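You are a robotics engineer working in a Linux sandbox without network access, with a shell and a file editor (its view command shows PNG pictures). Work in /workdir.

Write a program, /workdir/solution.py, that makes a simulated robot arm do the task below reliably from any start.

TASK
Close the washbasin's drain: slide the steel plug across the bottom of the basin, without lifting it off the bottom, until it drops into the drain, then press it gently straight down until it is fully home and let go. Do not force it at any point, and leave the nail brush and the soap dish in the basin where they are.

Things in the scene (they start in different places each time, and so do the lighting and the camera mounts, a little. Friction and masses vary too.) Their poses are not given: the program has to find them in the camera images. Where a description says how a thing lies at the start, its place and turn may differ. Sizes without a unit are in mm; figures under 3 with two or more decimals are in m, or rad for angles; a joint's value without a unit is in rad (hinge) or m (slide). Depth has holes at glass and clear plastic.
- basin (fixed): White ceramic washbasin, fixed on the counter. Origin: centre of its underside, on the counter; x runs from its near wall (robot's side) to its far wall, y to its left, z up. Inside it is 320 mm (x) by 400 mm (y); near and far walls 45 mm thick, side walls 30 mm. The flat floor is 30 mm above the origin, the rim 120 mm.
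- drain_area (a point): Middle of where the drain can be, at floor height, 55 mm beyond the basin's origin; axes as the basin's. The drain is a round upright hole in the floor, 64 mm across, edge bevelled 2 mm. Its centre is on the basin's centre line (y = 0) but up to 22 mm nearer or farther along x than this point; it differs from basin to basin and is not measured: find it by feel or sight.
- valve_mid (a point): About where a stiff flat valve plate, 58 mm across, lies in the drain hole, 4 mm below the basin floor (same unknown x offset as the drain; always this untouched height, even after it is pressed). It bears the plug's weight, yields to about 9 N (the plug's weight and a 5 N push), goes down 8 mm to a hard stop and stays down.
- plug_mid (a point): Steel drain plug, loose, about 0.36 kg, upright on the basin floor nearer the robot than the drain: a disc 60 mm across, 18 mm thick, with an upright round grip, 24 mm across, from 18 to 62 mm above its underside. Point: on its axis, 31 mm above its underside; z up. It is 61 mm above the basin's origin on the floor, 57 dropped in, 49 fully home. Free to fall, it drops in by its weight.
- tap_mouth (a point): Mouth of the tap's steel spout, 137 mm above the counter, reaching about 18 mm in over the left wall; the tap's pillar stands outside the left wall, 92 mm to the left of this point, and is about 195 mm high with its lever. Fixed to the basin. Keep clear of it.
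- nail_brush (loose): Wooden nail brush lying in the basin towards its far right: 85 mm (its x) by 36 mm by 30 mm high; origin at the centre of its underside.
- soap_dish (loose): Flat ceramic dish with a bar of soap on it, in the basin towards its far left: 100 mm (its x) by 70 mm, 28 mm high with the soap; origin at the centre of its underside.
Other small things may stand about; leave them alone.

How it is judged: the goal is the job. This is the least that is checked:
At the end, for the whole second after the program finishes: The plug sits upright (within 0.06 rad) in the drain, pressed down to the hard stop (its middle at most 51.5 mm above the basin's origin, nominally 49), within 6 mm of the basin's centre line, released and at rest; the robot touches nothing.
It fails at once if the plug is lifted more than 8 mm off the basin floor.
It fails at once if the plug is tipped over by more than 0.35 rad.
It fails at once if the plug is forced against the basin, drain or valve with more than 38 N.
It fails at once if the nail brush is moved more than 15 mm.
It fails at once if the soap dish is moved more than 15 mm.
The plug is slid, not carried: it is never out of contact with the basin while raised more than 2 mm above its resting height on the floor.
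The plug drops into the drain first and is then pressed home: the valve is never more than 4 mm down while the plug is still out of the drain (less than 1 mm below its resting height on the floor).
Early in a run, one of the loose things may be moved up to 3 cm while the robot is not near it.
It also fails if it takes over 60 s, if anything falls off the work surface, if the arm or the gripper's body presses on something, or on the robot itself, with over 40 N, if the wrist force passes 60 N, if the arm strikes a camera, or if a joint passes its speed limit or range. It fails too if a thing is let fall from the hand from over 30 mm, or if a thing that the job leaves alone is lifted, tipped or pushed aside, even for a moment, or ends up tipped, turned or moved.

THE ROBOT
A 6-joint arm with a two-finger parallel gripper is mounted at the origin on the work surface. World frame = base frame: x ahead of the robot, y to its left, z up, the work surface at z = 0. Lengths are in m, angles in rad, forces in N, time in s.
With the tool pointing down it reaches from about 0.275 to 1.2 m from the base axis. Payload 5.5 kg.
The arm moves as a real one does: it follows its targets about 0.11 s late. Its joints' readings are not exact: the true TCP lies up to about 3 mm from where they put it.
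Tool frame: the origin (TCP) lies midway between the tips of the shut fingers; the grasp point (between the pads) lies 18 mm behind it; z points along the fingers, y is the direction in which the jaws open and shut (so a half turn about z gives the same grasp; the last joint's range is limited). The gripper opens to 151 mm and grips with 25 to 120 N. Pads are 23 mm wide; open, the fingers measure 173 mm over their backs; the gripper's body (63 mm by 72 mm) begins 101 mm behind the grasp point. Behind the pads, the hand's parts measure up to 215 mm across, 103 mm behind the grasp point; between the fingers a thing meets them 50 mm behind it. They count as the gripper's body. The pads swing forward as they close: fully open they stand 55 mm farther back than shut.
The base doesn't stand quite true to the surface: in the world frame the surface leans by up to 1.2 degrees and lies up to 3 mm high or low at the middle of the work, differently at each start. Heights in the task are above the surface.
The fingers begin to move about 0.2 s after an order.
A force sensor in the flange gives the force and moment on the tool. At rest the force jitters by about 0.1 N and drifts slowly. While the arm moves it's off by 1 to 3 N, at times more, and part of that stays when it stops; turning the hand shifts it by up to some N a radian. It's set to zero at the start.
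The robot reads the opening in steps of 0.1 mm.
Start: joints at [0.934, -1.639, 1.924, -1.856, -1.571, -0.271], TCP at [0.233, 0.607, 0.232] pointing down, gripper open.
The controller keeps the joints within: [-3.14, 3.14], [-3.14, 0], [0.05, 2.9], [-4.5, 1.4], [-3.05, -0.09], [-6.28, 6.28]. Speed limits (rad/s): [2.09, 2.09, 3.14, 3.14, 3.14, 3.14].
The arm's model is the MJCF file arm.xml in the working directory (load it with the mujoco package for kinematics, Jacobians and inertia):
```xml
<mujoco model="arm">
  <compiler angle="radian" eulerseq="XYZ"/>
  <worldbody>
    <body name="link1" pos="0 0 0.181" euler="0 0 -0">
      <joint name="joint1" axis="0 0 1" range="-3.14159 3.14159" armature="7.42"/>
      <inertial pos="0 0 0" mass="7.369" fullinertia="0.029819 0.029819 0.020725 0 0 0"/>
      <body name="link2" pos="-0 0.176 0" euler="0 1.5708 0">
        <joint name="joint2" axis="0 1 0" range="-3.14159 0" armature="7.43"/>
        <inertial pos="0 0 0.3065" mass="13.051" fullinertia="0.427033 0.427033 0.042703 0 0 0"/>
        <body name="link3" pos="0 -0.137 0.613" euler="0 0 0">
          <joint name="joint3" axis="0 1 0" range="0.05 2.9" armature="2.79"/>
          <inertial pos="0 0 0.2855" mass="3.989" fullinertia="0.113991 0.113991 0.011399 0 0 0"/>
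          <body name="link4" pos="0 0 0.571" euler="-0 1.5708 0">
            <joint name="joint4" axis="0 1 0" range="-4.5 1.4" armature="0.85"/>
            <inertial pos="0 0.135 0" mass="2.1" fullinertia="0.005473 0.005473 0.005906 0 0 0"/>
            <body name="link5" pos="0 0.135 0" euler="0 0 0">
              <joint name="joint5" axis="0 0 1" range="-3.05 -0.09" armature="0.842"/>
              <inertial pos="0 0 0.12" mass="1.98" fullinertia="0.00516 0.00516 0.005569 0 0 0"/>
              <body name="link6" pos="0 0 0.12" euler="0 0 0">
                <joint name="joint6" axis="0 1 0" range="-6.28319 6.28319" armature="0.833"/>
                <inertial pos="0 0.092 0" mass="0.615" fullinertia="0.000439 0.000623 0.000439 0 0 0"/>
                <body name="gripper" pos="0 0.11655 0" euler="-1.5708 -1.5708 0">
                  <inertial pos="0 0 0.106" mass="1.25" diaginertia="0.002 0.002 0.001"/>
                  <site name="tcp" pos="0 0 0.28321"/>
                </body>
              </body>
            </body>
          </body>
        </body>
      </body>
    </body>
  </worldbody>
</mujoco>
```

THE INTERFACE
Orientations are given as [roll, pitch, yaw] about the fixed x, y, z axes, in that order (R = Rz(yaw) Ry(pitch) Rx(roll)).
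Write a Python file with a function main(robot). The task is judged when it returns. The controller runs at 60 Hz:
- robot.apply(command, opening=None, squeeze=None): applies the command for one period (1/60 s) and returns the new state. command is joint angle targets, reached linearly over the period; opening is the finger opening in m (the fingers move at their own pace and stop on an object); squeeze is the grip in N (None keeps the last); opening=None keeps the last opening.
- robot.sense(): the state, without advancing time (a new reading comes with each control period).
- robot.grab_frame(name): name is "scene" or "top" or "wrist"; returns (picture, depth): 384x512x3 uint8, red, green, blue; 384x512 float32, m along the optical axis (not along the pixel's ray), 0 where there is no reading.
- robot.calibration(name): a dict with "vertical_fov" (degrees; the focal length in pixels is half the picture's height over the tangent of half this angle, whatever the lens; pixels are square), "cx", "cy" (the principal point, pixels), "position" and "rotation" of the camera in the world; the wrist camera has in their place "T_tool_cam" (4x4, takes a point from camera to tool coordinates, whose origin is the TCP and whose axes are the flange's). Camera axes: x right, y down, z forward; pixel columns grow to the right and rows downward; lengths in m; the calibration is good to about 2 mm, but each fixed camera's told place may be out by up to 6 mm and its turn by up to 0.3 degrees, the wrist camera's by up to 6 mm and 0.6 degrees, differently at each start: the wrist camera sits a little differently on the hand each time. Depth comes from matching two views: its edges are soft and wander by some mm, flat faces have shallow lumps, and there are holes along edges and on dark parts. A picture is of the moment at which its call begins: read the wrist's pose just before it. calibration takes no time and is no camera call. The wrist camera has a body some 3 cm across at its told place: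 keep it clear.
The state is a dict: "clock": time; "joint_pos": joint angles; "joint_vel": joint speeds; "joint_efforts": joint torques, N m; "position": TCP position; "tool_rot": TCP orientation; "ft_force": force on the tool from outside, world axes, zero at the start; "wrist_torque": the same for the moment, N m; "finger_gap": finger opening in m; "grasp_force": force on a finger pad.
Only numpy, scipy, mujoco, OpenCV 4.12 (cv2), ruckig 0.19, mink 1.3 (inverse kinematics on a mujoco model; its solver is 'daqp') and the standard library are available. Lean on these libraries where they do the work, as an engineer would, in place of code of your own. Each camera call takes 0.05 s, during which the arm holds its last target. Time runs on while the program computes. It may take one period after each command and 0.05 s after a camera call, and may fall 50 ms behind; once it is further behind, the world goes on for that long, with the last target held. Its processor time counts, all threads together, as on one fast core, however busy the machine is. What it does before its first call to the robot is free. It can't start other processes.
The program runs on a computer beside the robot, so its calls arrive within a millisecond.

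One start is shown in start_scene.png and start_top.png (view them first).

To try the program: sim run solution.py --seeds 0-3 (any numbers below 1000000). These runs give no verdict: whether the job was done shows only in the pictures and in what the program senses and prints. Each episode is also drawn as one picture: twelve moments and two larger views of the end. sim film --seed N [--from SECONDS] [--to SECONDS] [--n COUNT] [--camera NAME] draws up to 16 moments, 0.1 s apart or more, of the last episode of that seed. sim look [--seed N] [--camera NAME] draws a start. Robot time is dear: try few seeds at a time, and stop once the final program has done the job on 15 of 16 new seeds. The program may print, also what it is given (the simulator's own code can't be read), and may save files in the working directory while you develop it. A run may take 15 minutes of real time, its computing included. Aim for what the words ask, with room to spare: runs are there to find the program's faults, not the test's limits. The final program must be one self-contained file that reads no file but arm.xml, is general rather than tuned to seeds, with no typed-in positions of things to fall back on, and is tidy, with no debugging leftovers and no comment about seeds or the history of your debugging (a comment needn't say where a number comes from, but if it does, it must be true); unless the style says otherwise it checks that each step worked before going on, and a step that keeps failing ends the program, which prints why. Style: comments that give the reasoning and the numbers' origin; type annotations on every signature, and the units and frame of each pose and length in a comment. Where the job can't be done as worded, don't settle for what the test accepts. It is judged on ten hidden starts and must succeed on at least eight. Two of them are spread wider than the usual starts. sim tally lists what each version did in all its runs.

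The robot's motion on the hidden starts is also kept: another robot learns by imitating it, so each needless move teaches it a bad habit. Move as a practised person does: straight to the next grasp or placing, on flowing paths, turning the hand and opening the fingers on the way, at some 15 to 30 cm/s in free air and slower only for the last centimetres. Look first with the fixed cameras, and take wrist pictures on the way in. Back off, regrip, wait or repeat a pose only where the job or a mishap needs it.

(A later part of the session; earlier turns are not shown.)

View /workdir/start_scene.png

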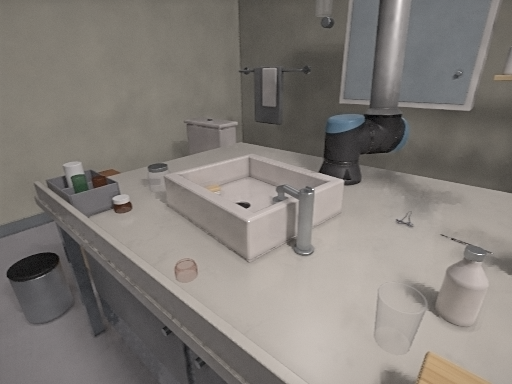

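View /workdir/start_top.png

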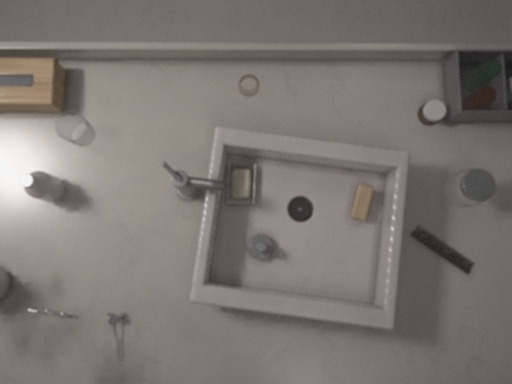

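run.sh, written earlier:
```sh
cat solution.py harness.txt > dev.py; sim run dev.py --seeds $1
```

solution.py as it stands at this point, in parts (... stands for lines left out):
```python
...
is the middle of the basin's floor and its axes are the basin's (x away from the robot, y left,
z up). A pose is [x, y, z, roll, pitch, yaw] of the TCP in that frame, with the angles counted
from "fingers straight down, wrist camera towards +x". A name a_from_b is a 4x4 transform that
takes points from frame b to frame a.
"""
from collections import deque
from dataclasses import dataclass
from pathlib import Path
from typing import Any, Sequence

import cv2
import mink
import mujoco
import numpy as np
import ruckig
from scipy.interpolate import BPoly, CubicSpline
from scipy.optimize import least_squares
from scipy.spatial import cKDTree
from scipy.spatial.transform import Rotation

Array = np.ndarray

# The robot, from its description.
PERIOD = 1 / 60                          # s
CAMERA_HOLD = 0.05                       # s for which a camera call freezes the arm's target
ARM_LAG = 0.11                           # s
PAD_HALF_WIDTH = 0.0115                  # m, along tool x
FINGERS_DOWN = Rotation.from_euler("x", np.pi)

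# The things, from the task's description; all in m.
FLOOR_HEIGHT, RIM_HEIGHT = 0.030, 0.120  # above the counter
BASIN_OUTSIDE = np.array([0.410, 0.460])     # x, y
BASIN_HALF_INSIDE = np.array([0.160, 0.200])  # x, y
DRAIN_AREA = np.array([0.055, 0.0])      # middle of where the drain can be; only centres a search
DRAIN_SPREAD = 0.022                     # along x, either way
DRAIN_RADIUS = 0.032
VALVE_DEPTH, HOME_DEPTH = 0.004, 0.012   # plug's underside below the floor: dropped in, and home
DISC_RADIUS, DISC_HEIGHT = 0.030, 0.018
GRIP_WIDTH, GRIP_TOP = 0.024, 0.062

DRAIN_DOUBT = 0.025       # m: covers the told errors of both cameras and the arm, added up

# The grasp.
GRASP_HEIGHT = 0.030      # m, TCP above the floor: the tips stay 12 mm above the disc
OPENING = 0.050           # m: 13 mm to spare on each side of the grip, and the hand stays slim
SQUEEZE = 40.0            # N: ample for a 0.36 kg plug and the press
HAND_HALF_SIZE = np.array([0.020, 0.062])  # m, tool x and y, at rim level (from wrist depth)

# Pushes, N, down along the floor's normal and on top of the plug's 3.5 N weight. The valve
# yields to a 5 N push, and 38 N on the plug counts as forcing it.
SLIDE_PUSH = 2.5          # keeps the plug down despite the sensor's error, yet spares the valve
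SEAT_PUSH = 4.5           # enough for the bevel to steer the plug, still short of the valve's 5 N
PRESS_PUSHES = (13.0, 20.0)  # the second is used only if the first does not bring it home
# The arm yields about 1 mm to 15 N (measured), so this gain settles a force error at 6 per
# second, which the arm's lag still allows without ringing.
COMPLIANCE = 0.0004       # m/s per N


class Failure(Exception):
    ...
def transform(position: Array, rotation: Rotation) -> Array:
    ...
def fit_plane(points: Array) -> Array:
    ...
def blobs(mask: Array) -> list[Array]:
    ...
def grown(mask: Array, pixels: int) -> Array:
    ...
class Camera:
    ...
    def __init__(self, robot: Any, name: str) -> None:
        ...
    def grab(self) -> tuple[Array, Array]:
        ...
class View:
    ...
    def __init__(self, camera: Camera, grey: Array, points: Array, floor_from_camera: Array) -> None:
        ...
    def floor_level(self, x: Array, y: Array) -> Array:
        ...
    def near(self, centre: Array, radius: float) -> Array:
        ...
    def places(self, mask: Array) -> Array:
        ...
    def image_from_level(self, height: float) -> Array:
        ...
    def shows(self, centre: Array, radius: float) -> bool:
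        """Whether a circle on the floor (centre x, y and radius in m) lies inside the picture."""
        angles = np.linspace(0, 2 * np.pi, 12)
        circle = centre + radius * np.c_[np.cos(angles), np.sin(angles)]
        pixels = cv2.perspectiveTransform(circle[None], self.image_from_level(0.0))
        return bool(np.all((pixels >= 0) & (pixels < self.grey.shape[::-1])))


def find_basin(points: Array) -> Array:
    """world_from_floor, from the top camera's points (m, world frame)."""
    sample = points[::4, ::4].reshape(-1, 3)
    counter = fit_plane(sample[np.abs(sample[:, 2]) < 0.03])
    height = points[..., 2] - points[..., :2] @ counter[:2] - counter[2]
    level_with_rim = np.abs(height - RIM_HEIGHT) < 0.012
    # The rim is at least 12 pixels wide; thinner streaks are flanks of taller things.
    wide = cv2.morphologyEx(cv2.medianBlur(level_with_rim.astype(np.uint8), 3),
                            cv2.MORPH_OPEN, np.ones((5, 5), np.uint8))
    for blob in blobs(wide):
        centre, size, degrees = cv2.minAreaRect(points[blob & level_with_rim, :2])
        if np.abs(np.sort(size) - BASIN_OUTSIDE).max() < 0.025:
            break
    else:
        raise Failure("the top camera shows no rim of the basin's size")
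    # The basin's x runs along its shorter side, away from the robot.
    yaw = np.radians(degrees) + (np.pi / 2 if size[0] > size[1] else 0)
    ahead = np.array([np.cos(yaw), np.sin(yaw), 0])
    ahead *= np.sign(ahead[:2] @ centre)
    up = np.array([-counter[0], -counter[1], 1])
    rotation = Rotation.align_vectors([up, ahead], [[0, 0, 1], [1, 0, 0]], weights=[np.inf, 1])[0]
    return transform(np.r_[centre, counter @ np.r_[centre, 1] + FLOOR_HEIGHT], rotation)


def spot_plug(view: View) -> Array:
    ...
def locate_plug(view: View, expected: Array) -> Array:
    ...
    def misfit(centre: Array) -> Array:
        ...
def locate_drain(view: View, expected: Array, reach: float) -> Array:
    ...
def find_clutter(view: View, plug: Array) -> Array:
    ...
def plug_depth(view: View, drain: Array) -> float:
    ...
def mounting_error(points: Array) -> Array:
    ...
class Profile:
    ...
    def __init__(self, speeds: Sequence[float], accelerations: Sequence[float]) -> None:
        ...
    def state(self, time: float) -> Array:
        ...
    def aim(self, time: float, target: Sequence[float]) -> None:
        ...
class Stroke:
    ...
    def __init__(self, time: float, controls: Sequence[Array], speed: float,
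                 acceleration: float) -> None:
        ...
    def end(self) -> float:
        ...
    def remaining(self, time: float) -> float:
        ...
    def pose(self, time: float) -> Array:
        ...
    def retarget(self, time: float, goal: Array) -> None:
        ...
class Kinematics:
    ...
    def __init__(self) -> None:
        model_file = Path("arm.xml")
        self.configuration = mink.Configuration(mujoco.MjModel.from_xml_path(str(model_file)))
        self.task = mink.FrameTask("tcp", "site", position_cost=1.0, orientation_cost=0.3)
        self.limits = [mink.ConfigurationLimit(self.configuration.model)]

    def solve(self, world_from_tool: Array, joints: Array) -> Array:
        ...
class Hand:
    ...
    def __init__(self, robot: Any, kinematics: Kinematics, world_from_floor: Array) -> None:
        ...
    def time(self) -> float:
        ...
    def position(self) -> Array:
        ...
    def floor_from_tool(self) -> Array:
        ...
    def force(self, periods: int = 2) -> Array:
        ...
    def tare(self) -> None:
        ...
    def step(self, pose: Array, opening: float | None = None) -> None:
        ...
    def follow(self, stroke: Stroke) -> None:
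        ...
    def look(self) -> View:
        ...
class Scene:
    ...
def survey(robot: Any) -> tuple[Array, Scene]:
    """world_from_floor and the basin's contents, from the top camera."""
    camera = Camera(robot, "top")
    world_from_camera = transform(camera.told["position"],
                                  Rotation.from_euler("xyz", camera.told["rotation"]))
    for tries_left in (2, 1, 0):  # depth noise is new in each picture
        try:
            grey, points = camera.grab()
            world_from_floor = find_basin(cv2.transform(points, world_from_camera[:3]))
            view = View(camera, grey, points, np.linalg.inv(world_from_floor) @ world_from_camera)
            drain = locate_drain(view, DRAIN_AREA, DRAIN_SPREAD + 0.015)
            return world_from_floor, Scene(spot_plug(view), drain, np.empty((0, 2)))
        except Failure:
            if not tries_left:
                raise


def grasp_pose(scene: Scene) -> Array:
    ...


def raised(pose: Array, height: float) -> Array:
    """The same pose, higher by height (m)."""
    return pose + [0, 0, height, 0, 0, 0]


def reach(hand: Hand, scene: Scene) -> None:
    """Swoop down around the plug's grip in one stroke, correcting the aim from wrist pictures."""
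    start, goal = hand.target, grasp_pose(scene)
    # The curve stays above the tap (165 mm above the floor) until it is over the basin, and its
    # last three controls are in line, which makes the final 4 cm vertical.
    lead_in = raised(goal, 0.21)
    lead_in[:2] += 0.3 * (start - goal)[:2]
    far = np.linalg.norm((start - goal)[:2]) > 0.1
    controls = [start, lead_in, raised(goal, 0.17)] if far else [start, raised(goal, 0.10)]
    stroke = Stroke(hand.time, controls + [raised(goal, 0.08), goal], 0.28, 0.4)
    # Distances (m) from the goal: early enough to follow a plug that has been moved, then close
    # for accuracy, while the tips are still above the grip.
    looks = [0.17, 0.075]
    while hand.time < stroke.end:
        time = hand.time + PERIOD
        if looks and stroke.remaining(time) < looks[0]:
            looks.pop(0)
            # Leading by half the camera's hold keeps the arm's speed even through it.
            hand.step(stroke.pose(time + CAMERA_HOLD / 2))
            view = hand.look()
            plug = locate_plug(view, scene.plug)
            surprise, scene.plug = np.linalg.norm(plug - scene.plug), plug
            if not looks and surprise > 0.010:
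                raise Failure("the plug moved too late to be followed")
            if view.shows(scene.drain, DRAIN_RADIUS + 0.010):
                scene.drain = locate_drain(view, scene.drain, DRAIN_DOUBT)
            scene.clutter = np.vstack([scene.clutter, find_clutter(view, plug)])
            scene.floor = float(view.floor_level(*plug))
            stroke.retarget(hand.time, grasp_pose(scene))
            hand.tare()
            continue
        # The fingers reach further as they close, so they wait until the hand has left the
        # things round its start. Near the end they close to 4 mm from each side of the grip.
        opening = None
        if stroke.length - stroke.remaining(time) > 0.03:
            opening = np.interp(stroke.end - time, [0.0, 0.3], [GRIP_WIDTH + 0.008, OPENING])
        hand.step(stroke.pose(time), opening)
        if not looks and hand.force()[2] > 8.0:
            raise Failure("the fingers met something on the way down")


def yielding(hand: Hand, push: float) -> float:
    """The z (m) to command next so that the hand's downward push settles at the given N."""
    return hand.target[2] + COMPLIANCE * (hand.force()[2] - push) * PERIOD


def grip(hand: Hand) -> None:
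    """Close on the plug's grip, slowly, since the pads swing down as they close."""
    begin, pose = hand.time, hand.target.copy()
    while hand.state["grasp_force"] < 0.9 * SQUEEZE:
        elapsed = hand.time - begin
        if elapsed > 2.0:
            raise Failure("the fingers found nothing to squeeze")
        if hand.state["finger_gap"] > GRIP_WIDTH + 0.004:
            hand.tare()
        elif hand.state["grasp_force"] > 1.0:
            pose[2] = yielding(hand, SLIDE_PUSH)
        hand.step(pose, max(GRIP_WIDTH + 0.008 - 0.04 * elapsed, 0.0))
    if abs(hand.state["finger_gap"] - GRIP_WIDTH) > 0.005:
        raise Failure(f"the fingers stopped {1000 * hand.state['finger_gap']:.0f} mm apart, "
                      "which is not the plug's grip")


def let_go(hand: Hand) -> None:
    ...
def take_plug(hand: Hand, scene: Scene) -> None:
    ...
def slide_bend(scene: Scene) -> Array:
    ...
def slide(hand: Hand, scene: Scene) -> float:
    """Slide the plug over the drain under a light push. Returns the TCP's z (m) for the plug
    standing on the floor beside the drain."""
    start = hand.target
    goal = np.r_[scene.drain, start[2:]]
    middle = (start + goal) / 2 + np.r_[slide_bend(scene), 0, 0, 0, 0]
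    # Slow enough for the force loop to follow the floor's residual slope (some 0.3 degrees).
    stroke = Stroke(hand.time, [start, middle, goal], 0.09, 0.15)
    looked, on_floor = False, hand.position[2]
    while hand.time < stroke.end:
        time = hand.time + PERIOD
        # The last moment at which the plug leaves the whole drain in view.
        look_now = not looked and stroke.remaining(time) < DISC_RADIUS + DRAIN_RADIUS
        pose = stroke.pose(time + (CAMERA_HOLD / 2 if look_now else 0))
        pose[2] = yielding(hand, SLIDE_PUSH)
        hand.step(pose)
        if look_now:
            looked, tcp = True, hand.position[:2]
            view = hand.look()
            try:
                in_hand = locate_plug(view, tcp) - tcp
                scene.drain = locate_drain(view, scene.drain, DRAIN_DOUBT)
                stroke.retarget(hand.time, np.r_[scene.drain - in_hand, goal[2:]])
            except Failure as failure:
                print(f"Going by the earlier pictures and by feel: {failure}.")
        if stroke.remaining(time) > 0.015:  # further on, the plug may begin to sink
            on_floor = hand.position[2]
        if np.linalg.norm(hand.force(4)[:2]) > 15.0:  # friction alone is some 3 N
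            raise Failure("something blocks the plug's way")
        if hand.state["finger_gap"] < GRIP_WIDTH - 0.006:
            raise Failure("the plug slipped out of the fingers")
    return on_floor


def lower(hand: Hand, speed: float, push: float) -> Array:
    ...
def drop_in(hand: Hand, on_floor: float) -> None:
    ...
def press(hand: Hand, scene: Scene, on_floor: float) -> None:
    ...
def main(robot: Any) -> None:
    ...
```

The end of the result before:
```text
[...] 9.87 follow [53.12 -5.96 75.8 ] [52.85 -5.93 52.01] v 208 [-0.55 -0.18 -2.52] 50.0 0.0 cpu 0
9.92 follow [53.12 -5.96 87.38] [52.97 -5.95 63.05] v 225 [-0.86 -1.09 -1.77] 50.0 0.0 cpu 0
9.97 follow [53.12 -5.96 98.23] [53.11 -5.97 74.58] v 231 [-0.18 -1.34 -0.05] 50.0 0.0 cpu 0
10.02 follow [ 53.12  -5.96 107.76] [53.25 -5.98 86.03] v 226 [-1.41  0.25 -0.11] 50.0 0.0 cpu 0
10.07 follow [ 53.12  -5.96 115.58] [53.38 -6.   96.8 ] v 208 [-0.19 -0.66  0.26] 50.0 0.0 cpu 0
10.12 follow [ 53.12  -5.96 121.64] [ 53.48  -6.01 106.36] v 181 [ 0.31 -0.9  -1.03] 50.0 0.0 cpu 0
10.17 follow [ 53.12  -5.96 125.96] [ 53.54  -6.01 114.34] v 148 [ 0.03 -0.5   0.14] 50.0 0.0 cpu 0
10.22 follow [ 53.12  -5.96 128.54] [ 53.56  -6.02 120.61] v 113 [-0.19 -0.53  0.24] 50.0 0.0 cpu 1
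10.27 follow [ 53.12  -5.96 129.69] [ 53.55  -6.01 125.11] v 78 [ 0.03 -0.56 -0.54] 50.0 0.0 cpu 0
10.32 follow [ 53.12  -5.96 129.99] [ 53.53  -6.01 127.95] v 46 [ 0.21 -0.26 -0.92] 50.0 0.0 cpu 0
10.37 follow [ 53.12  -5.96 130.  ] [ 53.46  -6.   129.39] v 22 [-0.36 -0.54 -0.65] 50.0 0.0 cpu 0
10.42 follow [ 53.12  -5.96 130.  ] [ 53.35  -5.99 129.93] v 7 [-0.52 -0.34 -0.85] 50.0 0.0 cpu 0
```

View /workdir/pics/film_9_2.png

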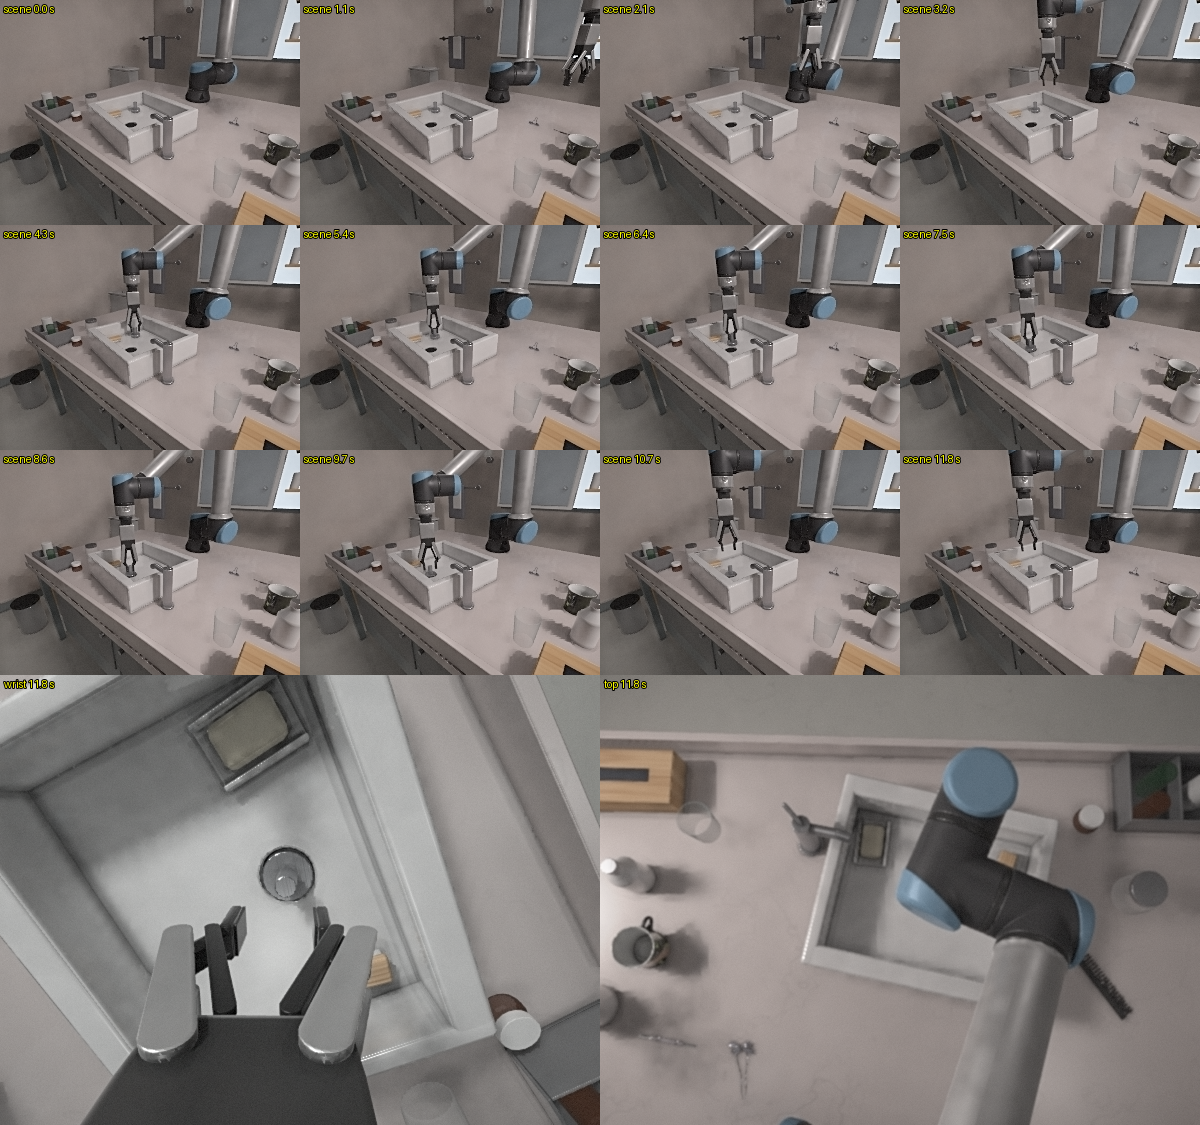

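```bash
cd /workdir; cat > t7.py <<'E'
import solution as S, numpy as np, pickle, glob, cv2
np.set_printoptions(precision=1,suppress=True,linewidth=200)
class R:
    def __init__(s,f,c): s.f=f;s.c=c
    def calibration(s,n): return s.c
    def grab_frame(s,n): return s.f
ims=[]
for fn in sorted(glob.glob('data/r_*')):
    D=pickle.load(open(fn,'rb')); n,s,im,dp,c=D['pics'][1]
    g,P=S.Camera(R((im,dp),c),'wrist').grab(); Q=cv2.transform(P,c['T_tool_cam'][:3]); Q=(Q-S.mounting_error(Q))*1000
    gx=cv2.morphologyEx(dp,cv2.MORPH_GRADIENT,np.ones((3,3)))<0.012
    print(fn)
    for z in range(-20,-120,-10):
        k=gx&(abs(Q[...,2]-z)<5)&(abs(Q[...,1])<90)&(Q[...,0]>-15)
        if k.sum()>5: print(z,np.percentile(Q[k][:,1],[.5,99.5]),np.percentile(Q[k][:,0],99.5).round(1))
    ims.append(np.hstack([p[2][...,::-1] for p in D['pics'][1:4]]))
cv2.imwrite('a.png',np.vstack(ims))
E
python t7.py
```

View /workdir/a.png

```text
data/r_111_17.pkl
-20 [-32.7  33.1] 12.0
-30 [-32.6  32.8] 11.5
-40 [-32.8  33.4] 11.9
-50 [-36.4  40. ] 12.7
-60 [-45.3  40.4] 13.0
-70 [-53.8  54.4] 21.0
-80 [-54.1  53.3] 21.0
-90 [-50.5  51. ] 21.0
-100 [-47.4  48.5] 20.9
-110 [-44.   45.3] 21.1
data/r_114_36.pkl
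-20 [-31.8  31. ] 11.8
-30 [-32.9  31.7] 11.8
-40 [-32.8  32.3] 11.6
-50 [-39.8  38.7] 13.0
-60 [-45.9  39.2] 13.3
-70 [-53.5  54.1] 20.9
-80 [-53.6  53.4] 21.0
-90 [-51.1  50.5] 21.1
-100 [-48.1  47.6] 21.0
-110 [-44.7  44.7] 21.0
data/r_121_-10.pkl
-20 [-32.1  33.1] 11.5
-30 [-32.3  33.5] 11.8
-40 [-33.1  33.1] 11.7
-50 [-44.9  39.4] 12.9
-60 [-45.7  38.5] 12.9
-70 [-55.1  53.8] 20.5
-80 [-53.7  53.1] 20.4
-90 [-50.6  49.7] 20.5
-100 [-47.5  46.9] 20.5
-110 [-44.   43.7] 20.6
```

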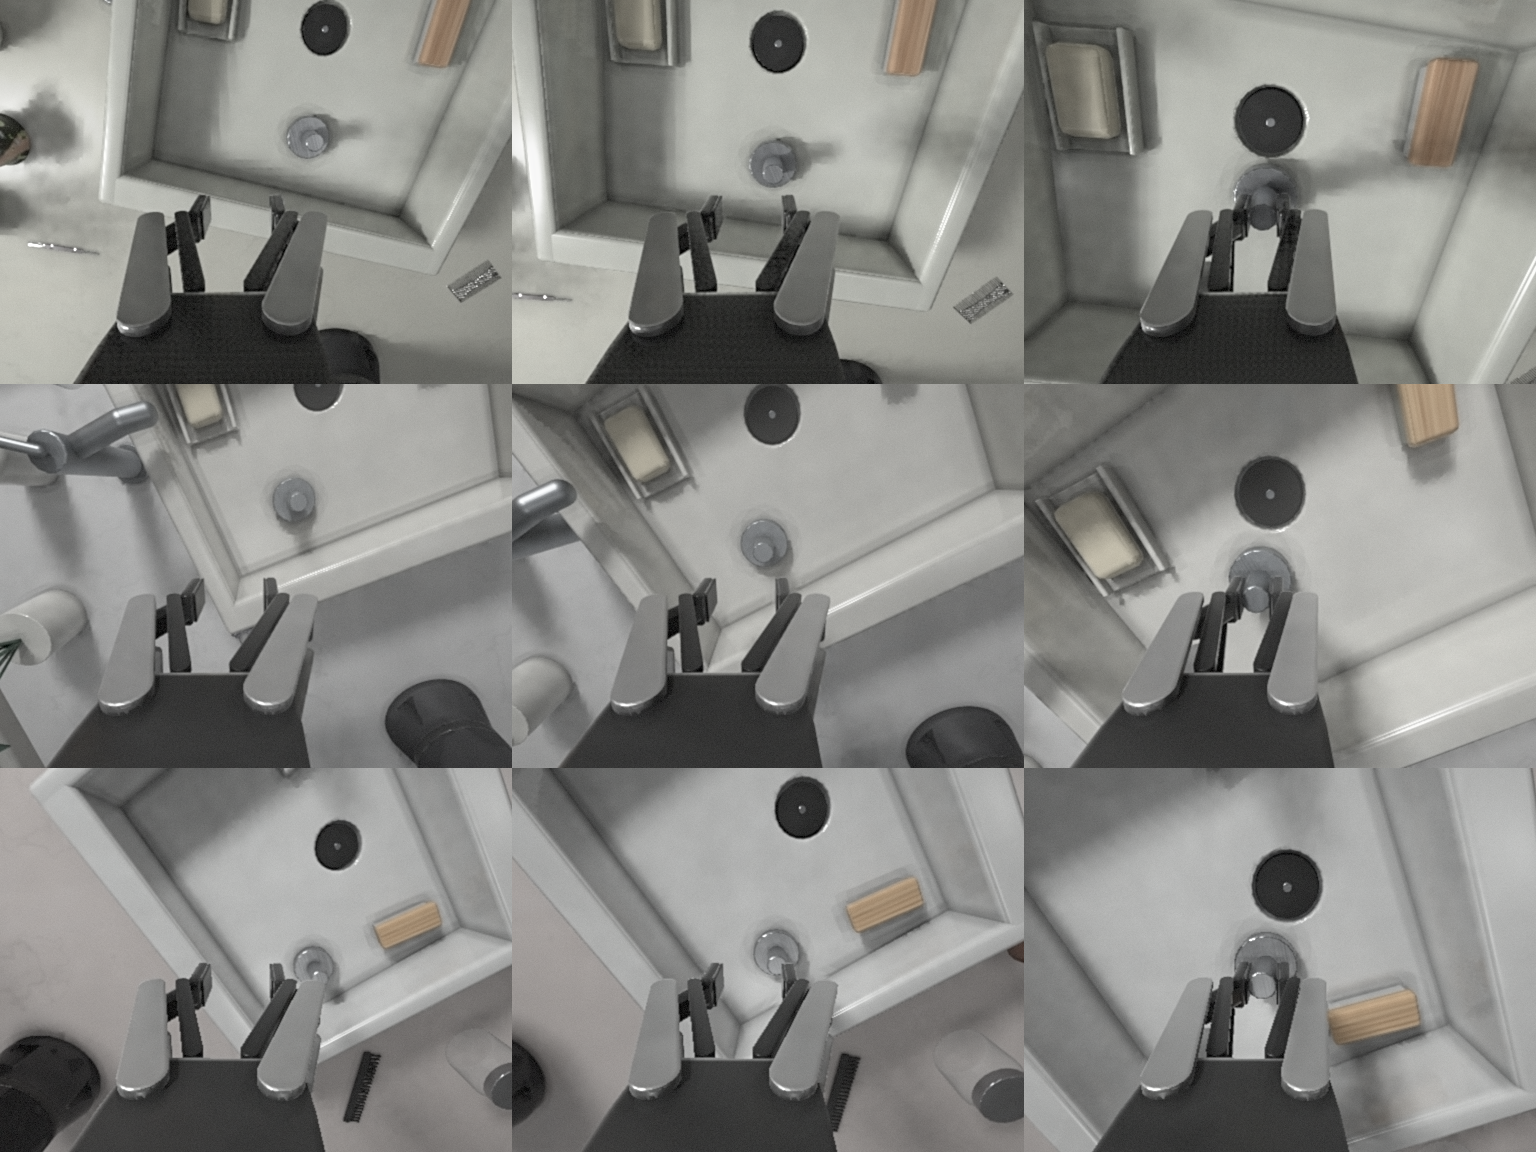

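```bash
cd /workdir; python - <<'E'
s=open('solution.py').read()
def rep(a,b):
    global s
    assert s.count(a)==1,a
    s=s.replace(a,b)
rep('''BASIN_OUTSIDE = np.array([0.410, 0.460])     # x, y
''','')
rep('''np.array([0.020, 0.062])  # m, tool x and y, at rim level (from wrist depth)''','''np.array([0.021, 0.054])  # m, tool x and y, near rim level (from wrist depth)''')
rep("PRESS_PUSHES = (13.0, 20.0)","PRESS_PUSHES = (11.0, 18.0)")
a=s.index('def find_basin'); b=s.index("    # The basin's x runs along")
s=s[:a]+'''def find_basin(points: Array, eye: Array) -> Array:
    """world_from_floor, from the top camera's points and its own position (m, world frame)."""
    sample = points[::4, ::4].reshape(-1, 3)
    counter = fit_plane(sample[np.abs(sample[:, 2]) < 0.03])
    height = points[..., 2] - points[..., :2] @ counter[:2] - counter[2]  # m above the counter
    eye_height = eye[2] - eye[:2] @ counter[:2] - counter[2]
    # The rim fences the inside off from whatever stands next to the basin. Followed back along
    # their rays to the rim's level, the inside's pixels fill the basin's opening.
    sunken = (height > FLOOR_HEIGHT / 2) & (height < RIM_HEIGHT - 0.020)
    for blob in blobs(sunken):
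        blob &= sunken
        share = (eye_height - RIM_HEIGHT) / (eye_height - height[blob])
        opening = eye[:2] + (points[blob, :2] - eye[:2]) * share[:, None]
        centre, size, degrees = cv2.minAreaRect(opening.astype(np.float32))
        if np.abs(np.sort(size) - 2 * BASIN_HALF_INSIDE).max() < 0.025:
            break
    else:
        raise Failure("the top camera shows no hollow of the basin's size")
'''+s[b:]
rep('''find_basin(cv2.transform(points, world_from_camera[:3]))''','''find_basin(cv2.transform(points, world_from_camera[:3]),
                                          world_from_camera[:3, 3])''')
a=s.index('def reach('); b=s.index("def yielding")
s=s[:a]+'''def refine(scene: Scene, view: View) -> float:
    """Update the scene from a wrist view; returns how far (m) the plug was from where expected."""
    plug = locate_plug(view, scene.plug)
    if view.shows(scene.drain, DRAIN_RADIUS + 0.010):
        scene.drain = locate_drain(view, scene.drain, DRAIN_DOUBT)
    surprise, scene.plug = float(np.linalg.norm(plug - scene.plug)), plug
    scene.clutter = np.vstack([scene.clutter, find_clutter(view, plug)])
    scene.floor = float(view.floor_level(*plug))
    return surprise


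def reach(hand: Hand, scene: Scene) -> None:
    """Swoop down around the plug's grip in one stroke, correcting the aim from wrist pictures."""
    start, goal = hand.target, grasp_pose(scene)
    if np.linalg.norm((start - goal)[:2]) > 0.1:
        # From afar, stay above the tap (165 mm above the floor) until some 12 cm from the plug.
        lead_in = raised(goal, 0.21)
        lead_in[:2] += 0.3 * (start - goal)[:2]
        controls = [start, lead_in, raised(goal, 0.17)]
    else:
        controls = [start, raised(goal, 0.10)]
    # The last three controls are in line, so the fingers come down straight round the grip.
    stroke = Stroke(hand.time, controls + [raised(goal, 0.08), goal], 0.28, 0.4)
    next_look: float | None = FIRST_LOOK
    while hand.time < stroke.end:
        time = hand.time + PERIOD
        if next_look is not None and stroke.remaining(time) < next_look:
            last = next_look <= LAST_LOOK
            hand.step(stroke.pose(time + CAMERA_LEAD))
            try:
                surprise = refine(scene, hand.look())
            except Failure:
                if last:
                    raise
                next_look = max(next_look - 0.04, LAST_LOOK)  # a finger may hide the plug for now
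                continue
            if last and surprise > (OPENING - GRIP_WIDTH) / 2:
                raise Failure("the plug moved too late to be followed")
            next_look = None if last else LAST_LOOK
            stroke.retarget(hand.time, grasp_pose(scene))
            hand.tare()
            continue
        # The fingers reach further as they close, so they wait until the hand has left the
        # things round its start. They go on closing as they come down round the grip.
        opening = None
        if stroke.length - stroke.remaining(time) > 0.03:
            opening = np.interp(stroke.end - time, [0.0, 0.35], [NEARLY_SHUT, OPENING])
        hand.step(stroke.pose(time), opening)
        if next_look is None and hand.force()[2] > 8.0:  # N, well above the sensor's error
            raise Failure("the fingers met something on the way down")


'''+s[b:]
rep('''SQUEEZE = 40.0 ''','''NEARLY_SHUT = 0.028       # m: 2 mm to spare on each side of the grip
SQUEEZE = 40.0 ''')
rep('''# Pushes, N, down''','''# Wrist pictures on the way in, m short of the grasp: the first early enough to follow a plug
# that has been moved, the last close for accuracy, while the tips are still above the grip.
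FIRST_LOOK, LAST_LOOK = 0.17, 0.075

# Pushes, N, down''')
rep('''CAMERA_HOLD = 0.05                       # s for which a camera call freezes the arm's target
''','''CAMERA_LEAD = 0.025                      # s: a camera call freezes the target for 0.05 s; leading
                                         # it by half of that keeps the arm's speed nearly even
''')
rep("(CAMERA_HOLD / 2 if look_now else 0)","(CAMERA_LEAD if look_now else 0)")
rep('''        if hand.state["finger_gap"] > GRIP_WIDTH + 0.004:
            hand.tare()
        elif hand.state["grasp_force"] > 1.0:
            pose[2] = yielding(hand, SLIDE_PUSH)
        hand.step(pose, max(GRIP_WIDTH + 0.008 - 0.04 * elapsed, 0.0))''','''        if hand.state["grasp_force"] > 1.0:
            pose[2] = yielding(hand, SLIDE_PUSH)
        elif hand.state["finger_gap"] > NEARLY_SHUT - 0.001:
            hand.tare()  # the last chance: the hand is at rest and still touches nothing
        hand.step(pose, max(NEARLY_SHUT - 0.04 * elapsed, 0.0))  # 4 cm/s''')
rep("GRIP_WIDTH, GRIP_TOP = 0.024, 0.062","GRIP_WIDTH = 0.024")
rep('''        model_file = Path("arm.xml")
        self.configuration = mink.Configuration(mujoco.MjModel.from_xml_path(str(model_file)))''','''        self.configuration = mink.Configuration(mujoco.MjModel.from_xml_path("arm.xml"))''')
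rep("from pathlib import Path\n","")
open('solution.py','w').write(s)
E
sed -i 's/^ims=\[\]/raise SystemExit/' t6.py; python t6.py; sh run.sh 3-8
```

```text
[600.6 -53.   32. ] [ -52.4 -126.7] [61.7  3.2] 0.02251124382019043
[557.4  83.5  33.6] [-70.7 -15.6] [68.8  4.3] 0.01571369171142578
[568.2 177.7  27.5] [-76.2  79.5] [48.5  0.1] 0.01668238639831543
[504.1 -84.7  27.4] [-86.5  -8.5] [39.3 -1.8] 0.017014741897583008
seed 3: ran (10.73 s)
  peaks (forces smoothed over 0.04 s; joint_speed as a share of its limit): {'wrist_N': 14.6, 'joint_speed': 0.38}
  printed:
    The drain is closed: the plug is 12.1 mm down and released.
    key 100_-16 basin [ 0.504 -0.085] yaw 0.05
    drain [39.3 -1.8]; spot_plug [-86.5  -8.5]; mounting_error [1.4 0.5 0. ]; plug [-90.8  -7.6]; drain [36.1 -2.6]; find_clutter 1824; plug [-89.9  -7.2]; drain [36.7 -2.4]; find_clutter 2187; slide_bend [-0.  0.]; plug [-32.6  -4.8]; drain [37.9 -1.7]; plug_depth 12.0; plug_depth 12.1
      reach    0.07-3.87 Fz -5.7..1.8 lat 5.0 z 208.3->32.9 cpu 27
      grip     3.88-4.27 Fz 0.1..9.8 lat 2.7 z 32.7->32.7 cpu 1
      slide    4.28-6.43 Fz -4.3..7.3 lat 3.6 z 32.8->32.2 cpu 15
      drop_in  6.45-6.80 Fz -3.5..-2.7 lat 0.6 z 32.2->29.8 cpu 1
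      press    6.82-8.00 Fz -3.5..12.6 lat 4.6 z 29.7->20.9 cpu 1
      let_go   8.07-8.32 Fz -3.0..14.1 lat 5.0 z 20.9->20.9 cpu 6
      follow   8.33-9.38 Fz -2.5..1.1 lat 2.3 z 20.9->130.0 cpu 1
seed 4: ran (10.72 s)
  peaks (forces smoothed over 0.04 s; joint_speed as a share of its limit): {'wrist_N': 15.01, 'joint_speed': 0.31}
  printed:
    The drain is closed: the plug is 12.2 mm down and released.
    key 101_0 basin [ 0.506 -0.001] yaw -0.21
    drain [59.8 -1.5]; spot_plug [-71.4 122.4]; mounting_error [1.9 0.3 0. ]; plug [-69.1 125.6]; find_clutter 703; plug [-69.4 126.3]; find_clutter 1877; slide_bend [0. 0.]; plug [10.5 47.4]; drain [64.3 -2.3]; plug_depth 12.0; plug_depth 12.2
      reach    0.07-3.18 Fz -5.8..1.8 lat 8.6 z 201.7->31.9 cpu 26
      grip     3.20-3.58 Fz -0.1..6.6 lat 1.9 z 31.7->31.6 cpu 1
      slide    3.60-6.37 Fz -4.1..5.3 lat 4.2 z 31.7->31.0 cpu 11
      drop_in  6.38-6.72 Fz -4.4..-3.5 lat 1.4 z 31.0->28.8 cpu 1
      press    6.73-7.97 Fz -4.0..12.5 lat 5.1 z 28.7->19.8 cpu 1
      let_go   8.03-8.28 Fz -3.8..13.5 lat 5.6 z 19.8->19.7 cpu 6
      follow   8.30-9.37 Fz -2.6..1.8 lat 1.4 z 19.7->130.0 cpu 2
seed 5: ran (10.82 s)
  peaks (forces smoothed over 0.04 s; joint_speed as a share of its limit): {'wrist_N': 15.12, 'joint_speed': 0.35}
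  printed:
    The drain is closed: the plug is 12.0 mm down and released.
    key 103_-1 basin [ 0.516 -0.008] yaw -0.10
    drain [38.4  3.1]; spot_plug [-65.5 -76.7]; mounting_error [5.1 2.1 0. ]; plug [-66.3 -84.9]; drain [39.2 -4. ]; find_clutter 762; plug [-65.7 -84.4]; drain [40.  -3.1]; find_clutter 956; slide_bend [-0.  0.]; plug [-14.1 -45.1]; drain [39.9 -1.7]; plug_depth 12.0; plug_depth 12.0
      reach    0.07-3.83 Fz -5.0..1.8 lat 5.5 z 190.4->25.8 cpu 28
      grip     3.85-4.23 Fz -0.0..6.9 lat 2.2 z 25.6->25.5 cpu 1
      slide    4.25-6.47 Fz -4.4..4.5 lat 3.3 z 25.5->24.7 cpu 13
      drop_in  6.48-6.82 Fz -4.4..-3.6 lat 1.4 z 24.6->22.4 cpu 1
      press    6.83-8.05 Fz -4.2..12.6 lat 5.1 z 22.3->13.4 cpu 1
      let_go   8.12-8.37 Fz -3.1..13.8 lat 5.8 z 13.4->13.4 cpu 6
      follow   8.38-9.47 Fz -2.7..1.9 lat 1.8 z 13.4->130.0 cpu 1
seed 6: ran (11.27 s)
  peaks (forces smoothed over 0.04 s; joint_speed as a share of its limit): {'wrist_N': 13.41, 'joint_speed': 0.36}
  printed:
    The drain is closed: the plug is 12.1 mm down and released.
    key 100_-5 basin [ 0.502 -0.027] yaw -0.06
    drain [74.  -0.2]; spot_plug [-61.5 -89.9]; mounting_error [1.4 2.3 0. ]; plug [-64.4 -91.5]; drain [74.7 -3.3]; find_clutter 806; plug [-63.4 -91.7]; find_clutter 885; slide_bend [-0.  0.]; plug [ 16.4 -40.2]; drain [76.  -1.6]; plug_depth 12.0; plug_depth 12.1
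      reach    0.07-3.93 Fz -5.0..1.8 lat 5.9 z 195.3->36.1 cpu 24
      grip     3.95-4.35 Fz -0.1..9.7 lat 3.0 z 35.9->35.9 cpu 1
      slide    4.37-6.93 Fz -3.4..6.1 lat 3.6 z 35.9->35.5 cpu 13
      drop_in  6.95-7.32 Fz -2.8..-1.9 lat 1.2 z 35.5->33.1 cpu 1
      press    7.33-8.53 Fz -2.2..12.6 lat 4.4 z 32.9->24.2 cpu 1
      let_go   8.60-8.85 Fz -1.9..14.0 lat 4.9 z 24.2->24.1 cpu 7
      follow   8.87-9.92 Fz -1.9..2.3 lat 1.9 z 24.1->130.0 cpu 1
seed 7: ran (1.45 s)
  peaks (forces smoothed over 0.04 s; joint_speed as a share of its limit): {'wrist_N': 0.05, 'joint_speed': 0.0}
  printed:
    Stopped: the top camera shows no plug on the basin's floor.
    key 0_0 basin [0. 0.] yaw 0.00
    drain [51.2  0.4]; drain [51.5  1.5]; drain [50.8  0.7]
seed 8: ran (11.17 s)
  peaks (forces smoothed over 0.04 s; joint_speed as a share of its limit): {'wrist_N': 13.75, 'joint_speed': 0.36}
  printed:
    The drain is closed: the plug is 12.1 mm down and released.
    key 103_-11 basin [ 0.516 -0.058] yaw 0.14
    drain [70.5 -0.5]; spot_plug [-91.4  -2.8]; mounting_error [ 0.2 -0.8  0. ]; plug [-99.6  -8.3]; find_clutter 2136; plug [-98.4  -7.3]; find_clutter 2182; slide_bend [-0.  0.]; plug [ 1.1 -3.3]; drain [70.2 -2. ]; plug_depth 12.1; plug_depth 12.1
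      reach    0.07-3.78 Fz -4.8..2.1 lat 8.0 z 198.9->32.3 cpu 21
      grip     3.80-4.18 Fz -0.0..7.6 lat 2.4 z 32.0->31.8 cpu 1
      slide    4.20-6.82 Fz -4.4..5.7 lat 4.1 z 31.9->31.3 cpu 15
      drop_in  6.83-7.18 Fz -4.5..-3.8 lat 0.7 z 31.2->28.9 cpu 1
      press    7.20-8.42 Fz -4.2..12.3 lat 4.6 z 28.8->20.0 cpu 1
      let_go   8.48-8.73 Fz -2.4..13.8 lat 4.8 z 20.0->19.9 cpu 3
      follow   8.75-9.82 Fz -2.5..1.4 lat 2.2 z 19.9->130.0 cpu 1
seed 3 drawn, picture: /workdir/pics/film_15_3.png
seed 4 drawn, picture: /workdir/pics/film_15_4.png
seed 5 drawn, picture: /workdir/pics/film_15_5.png
seed 6 drawn, picture: /workdir/pics/film_15_6.png
seed 8 drawn, picture: /workdir/pics/film_15_8.png
6 run
```

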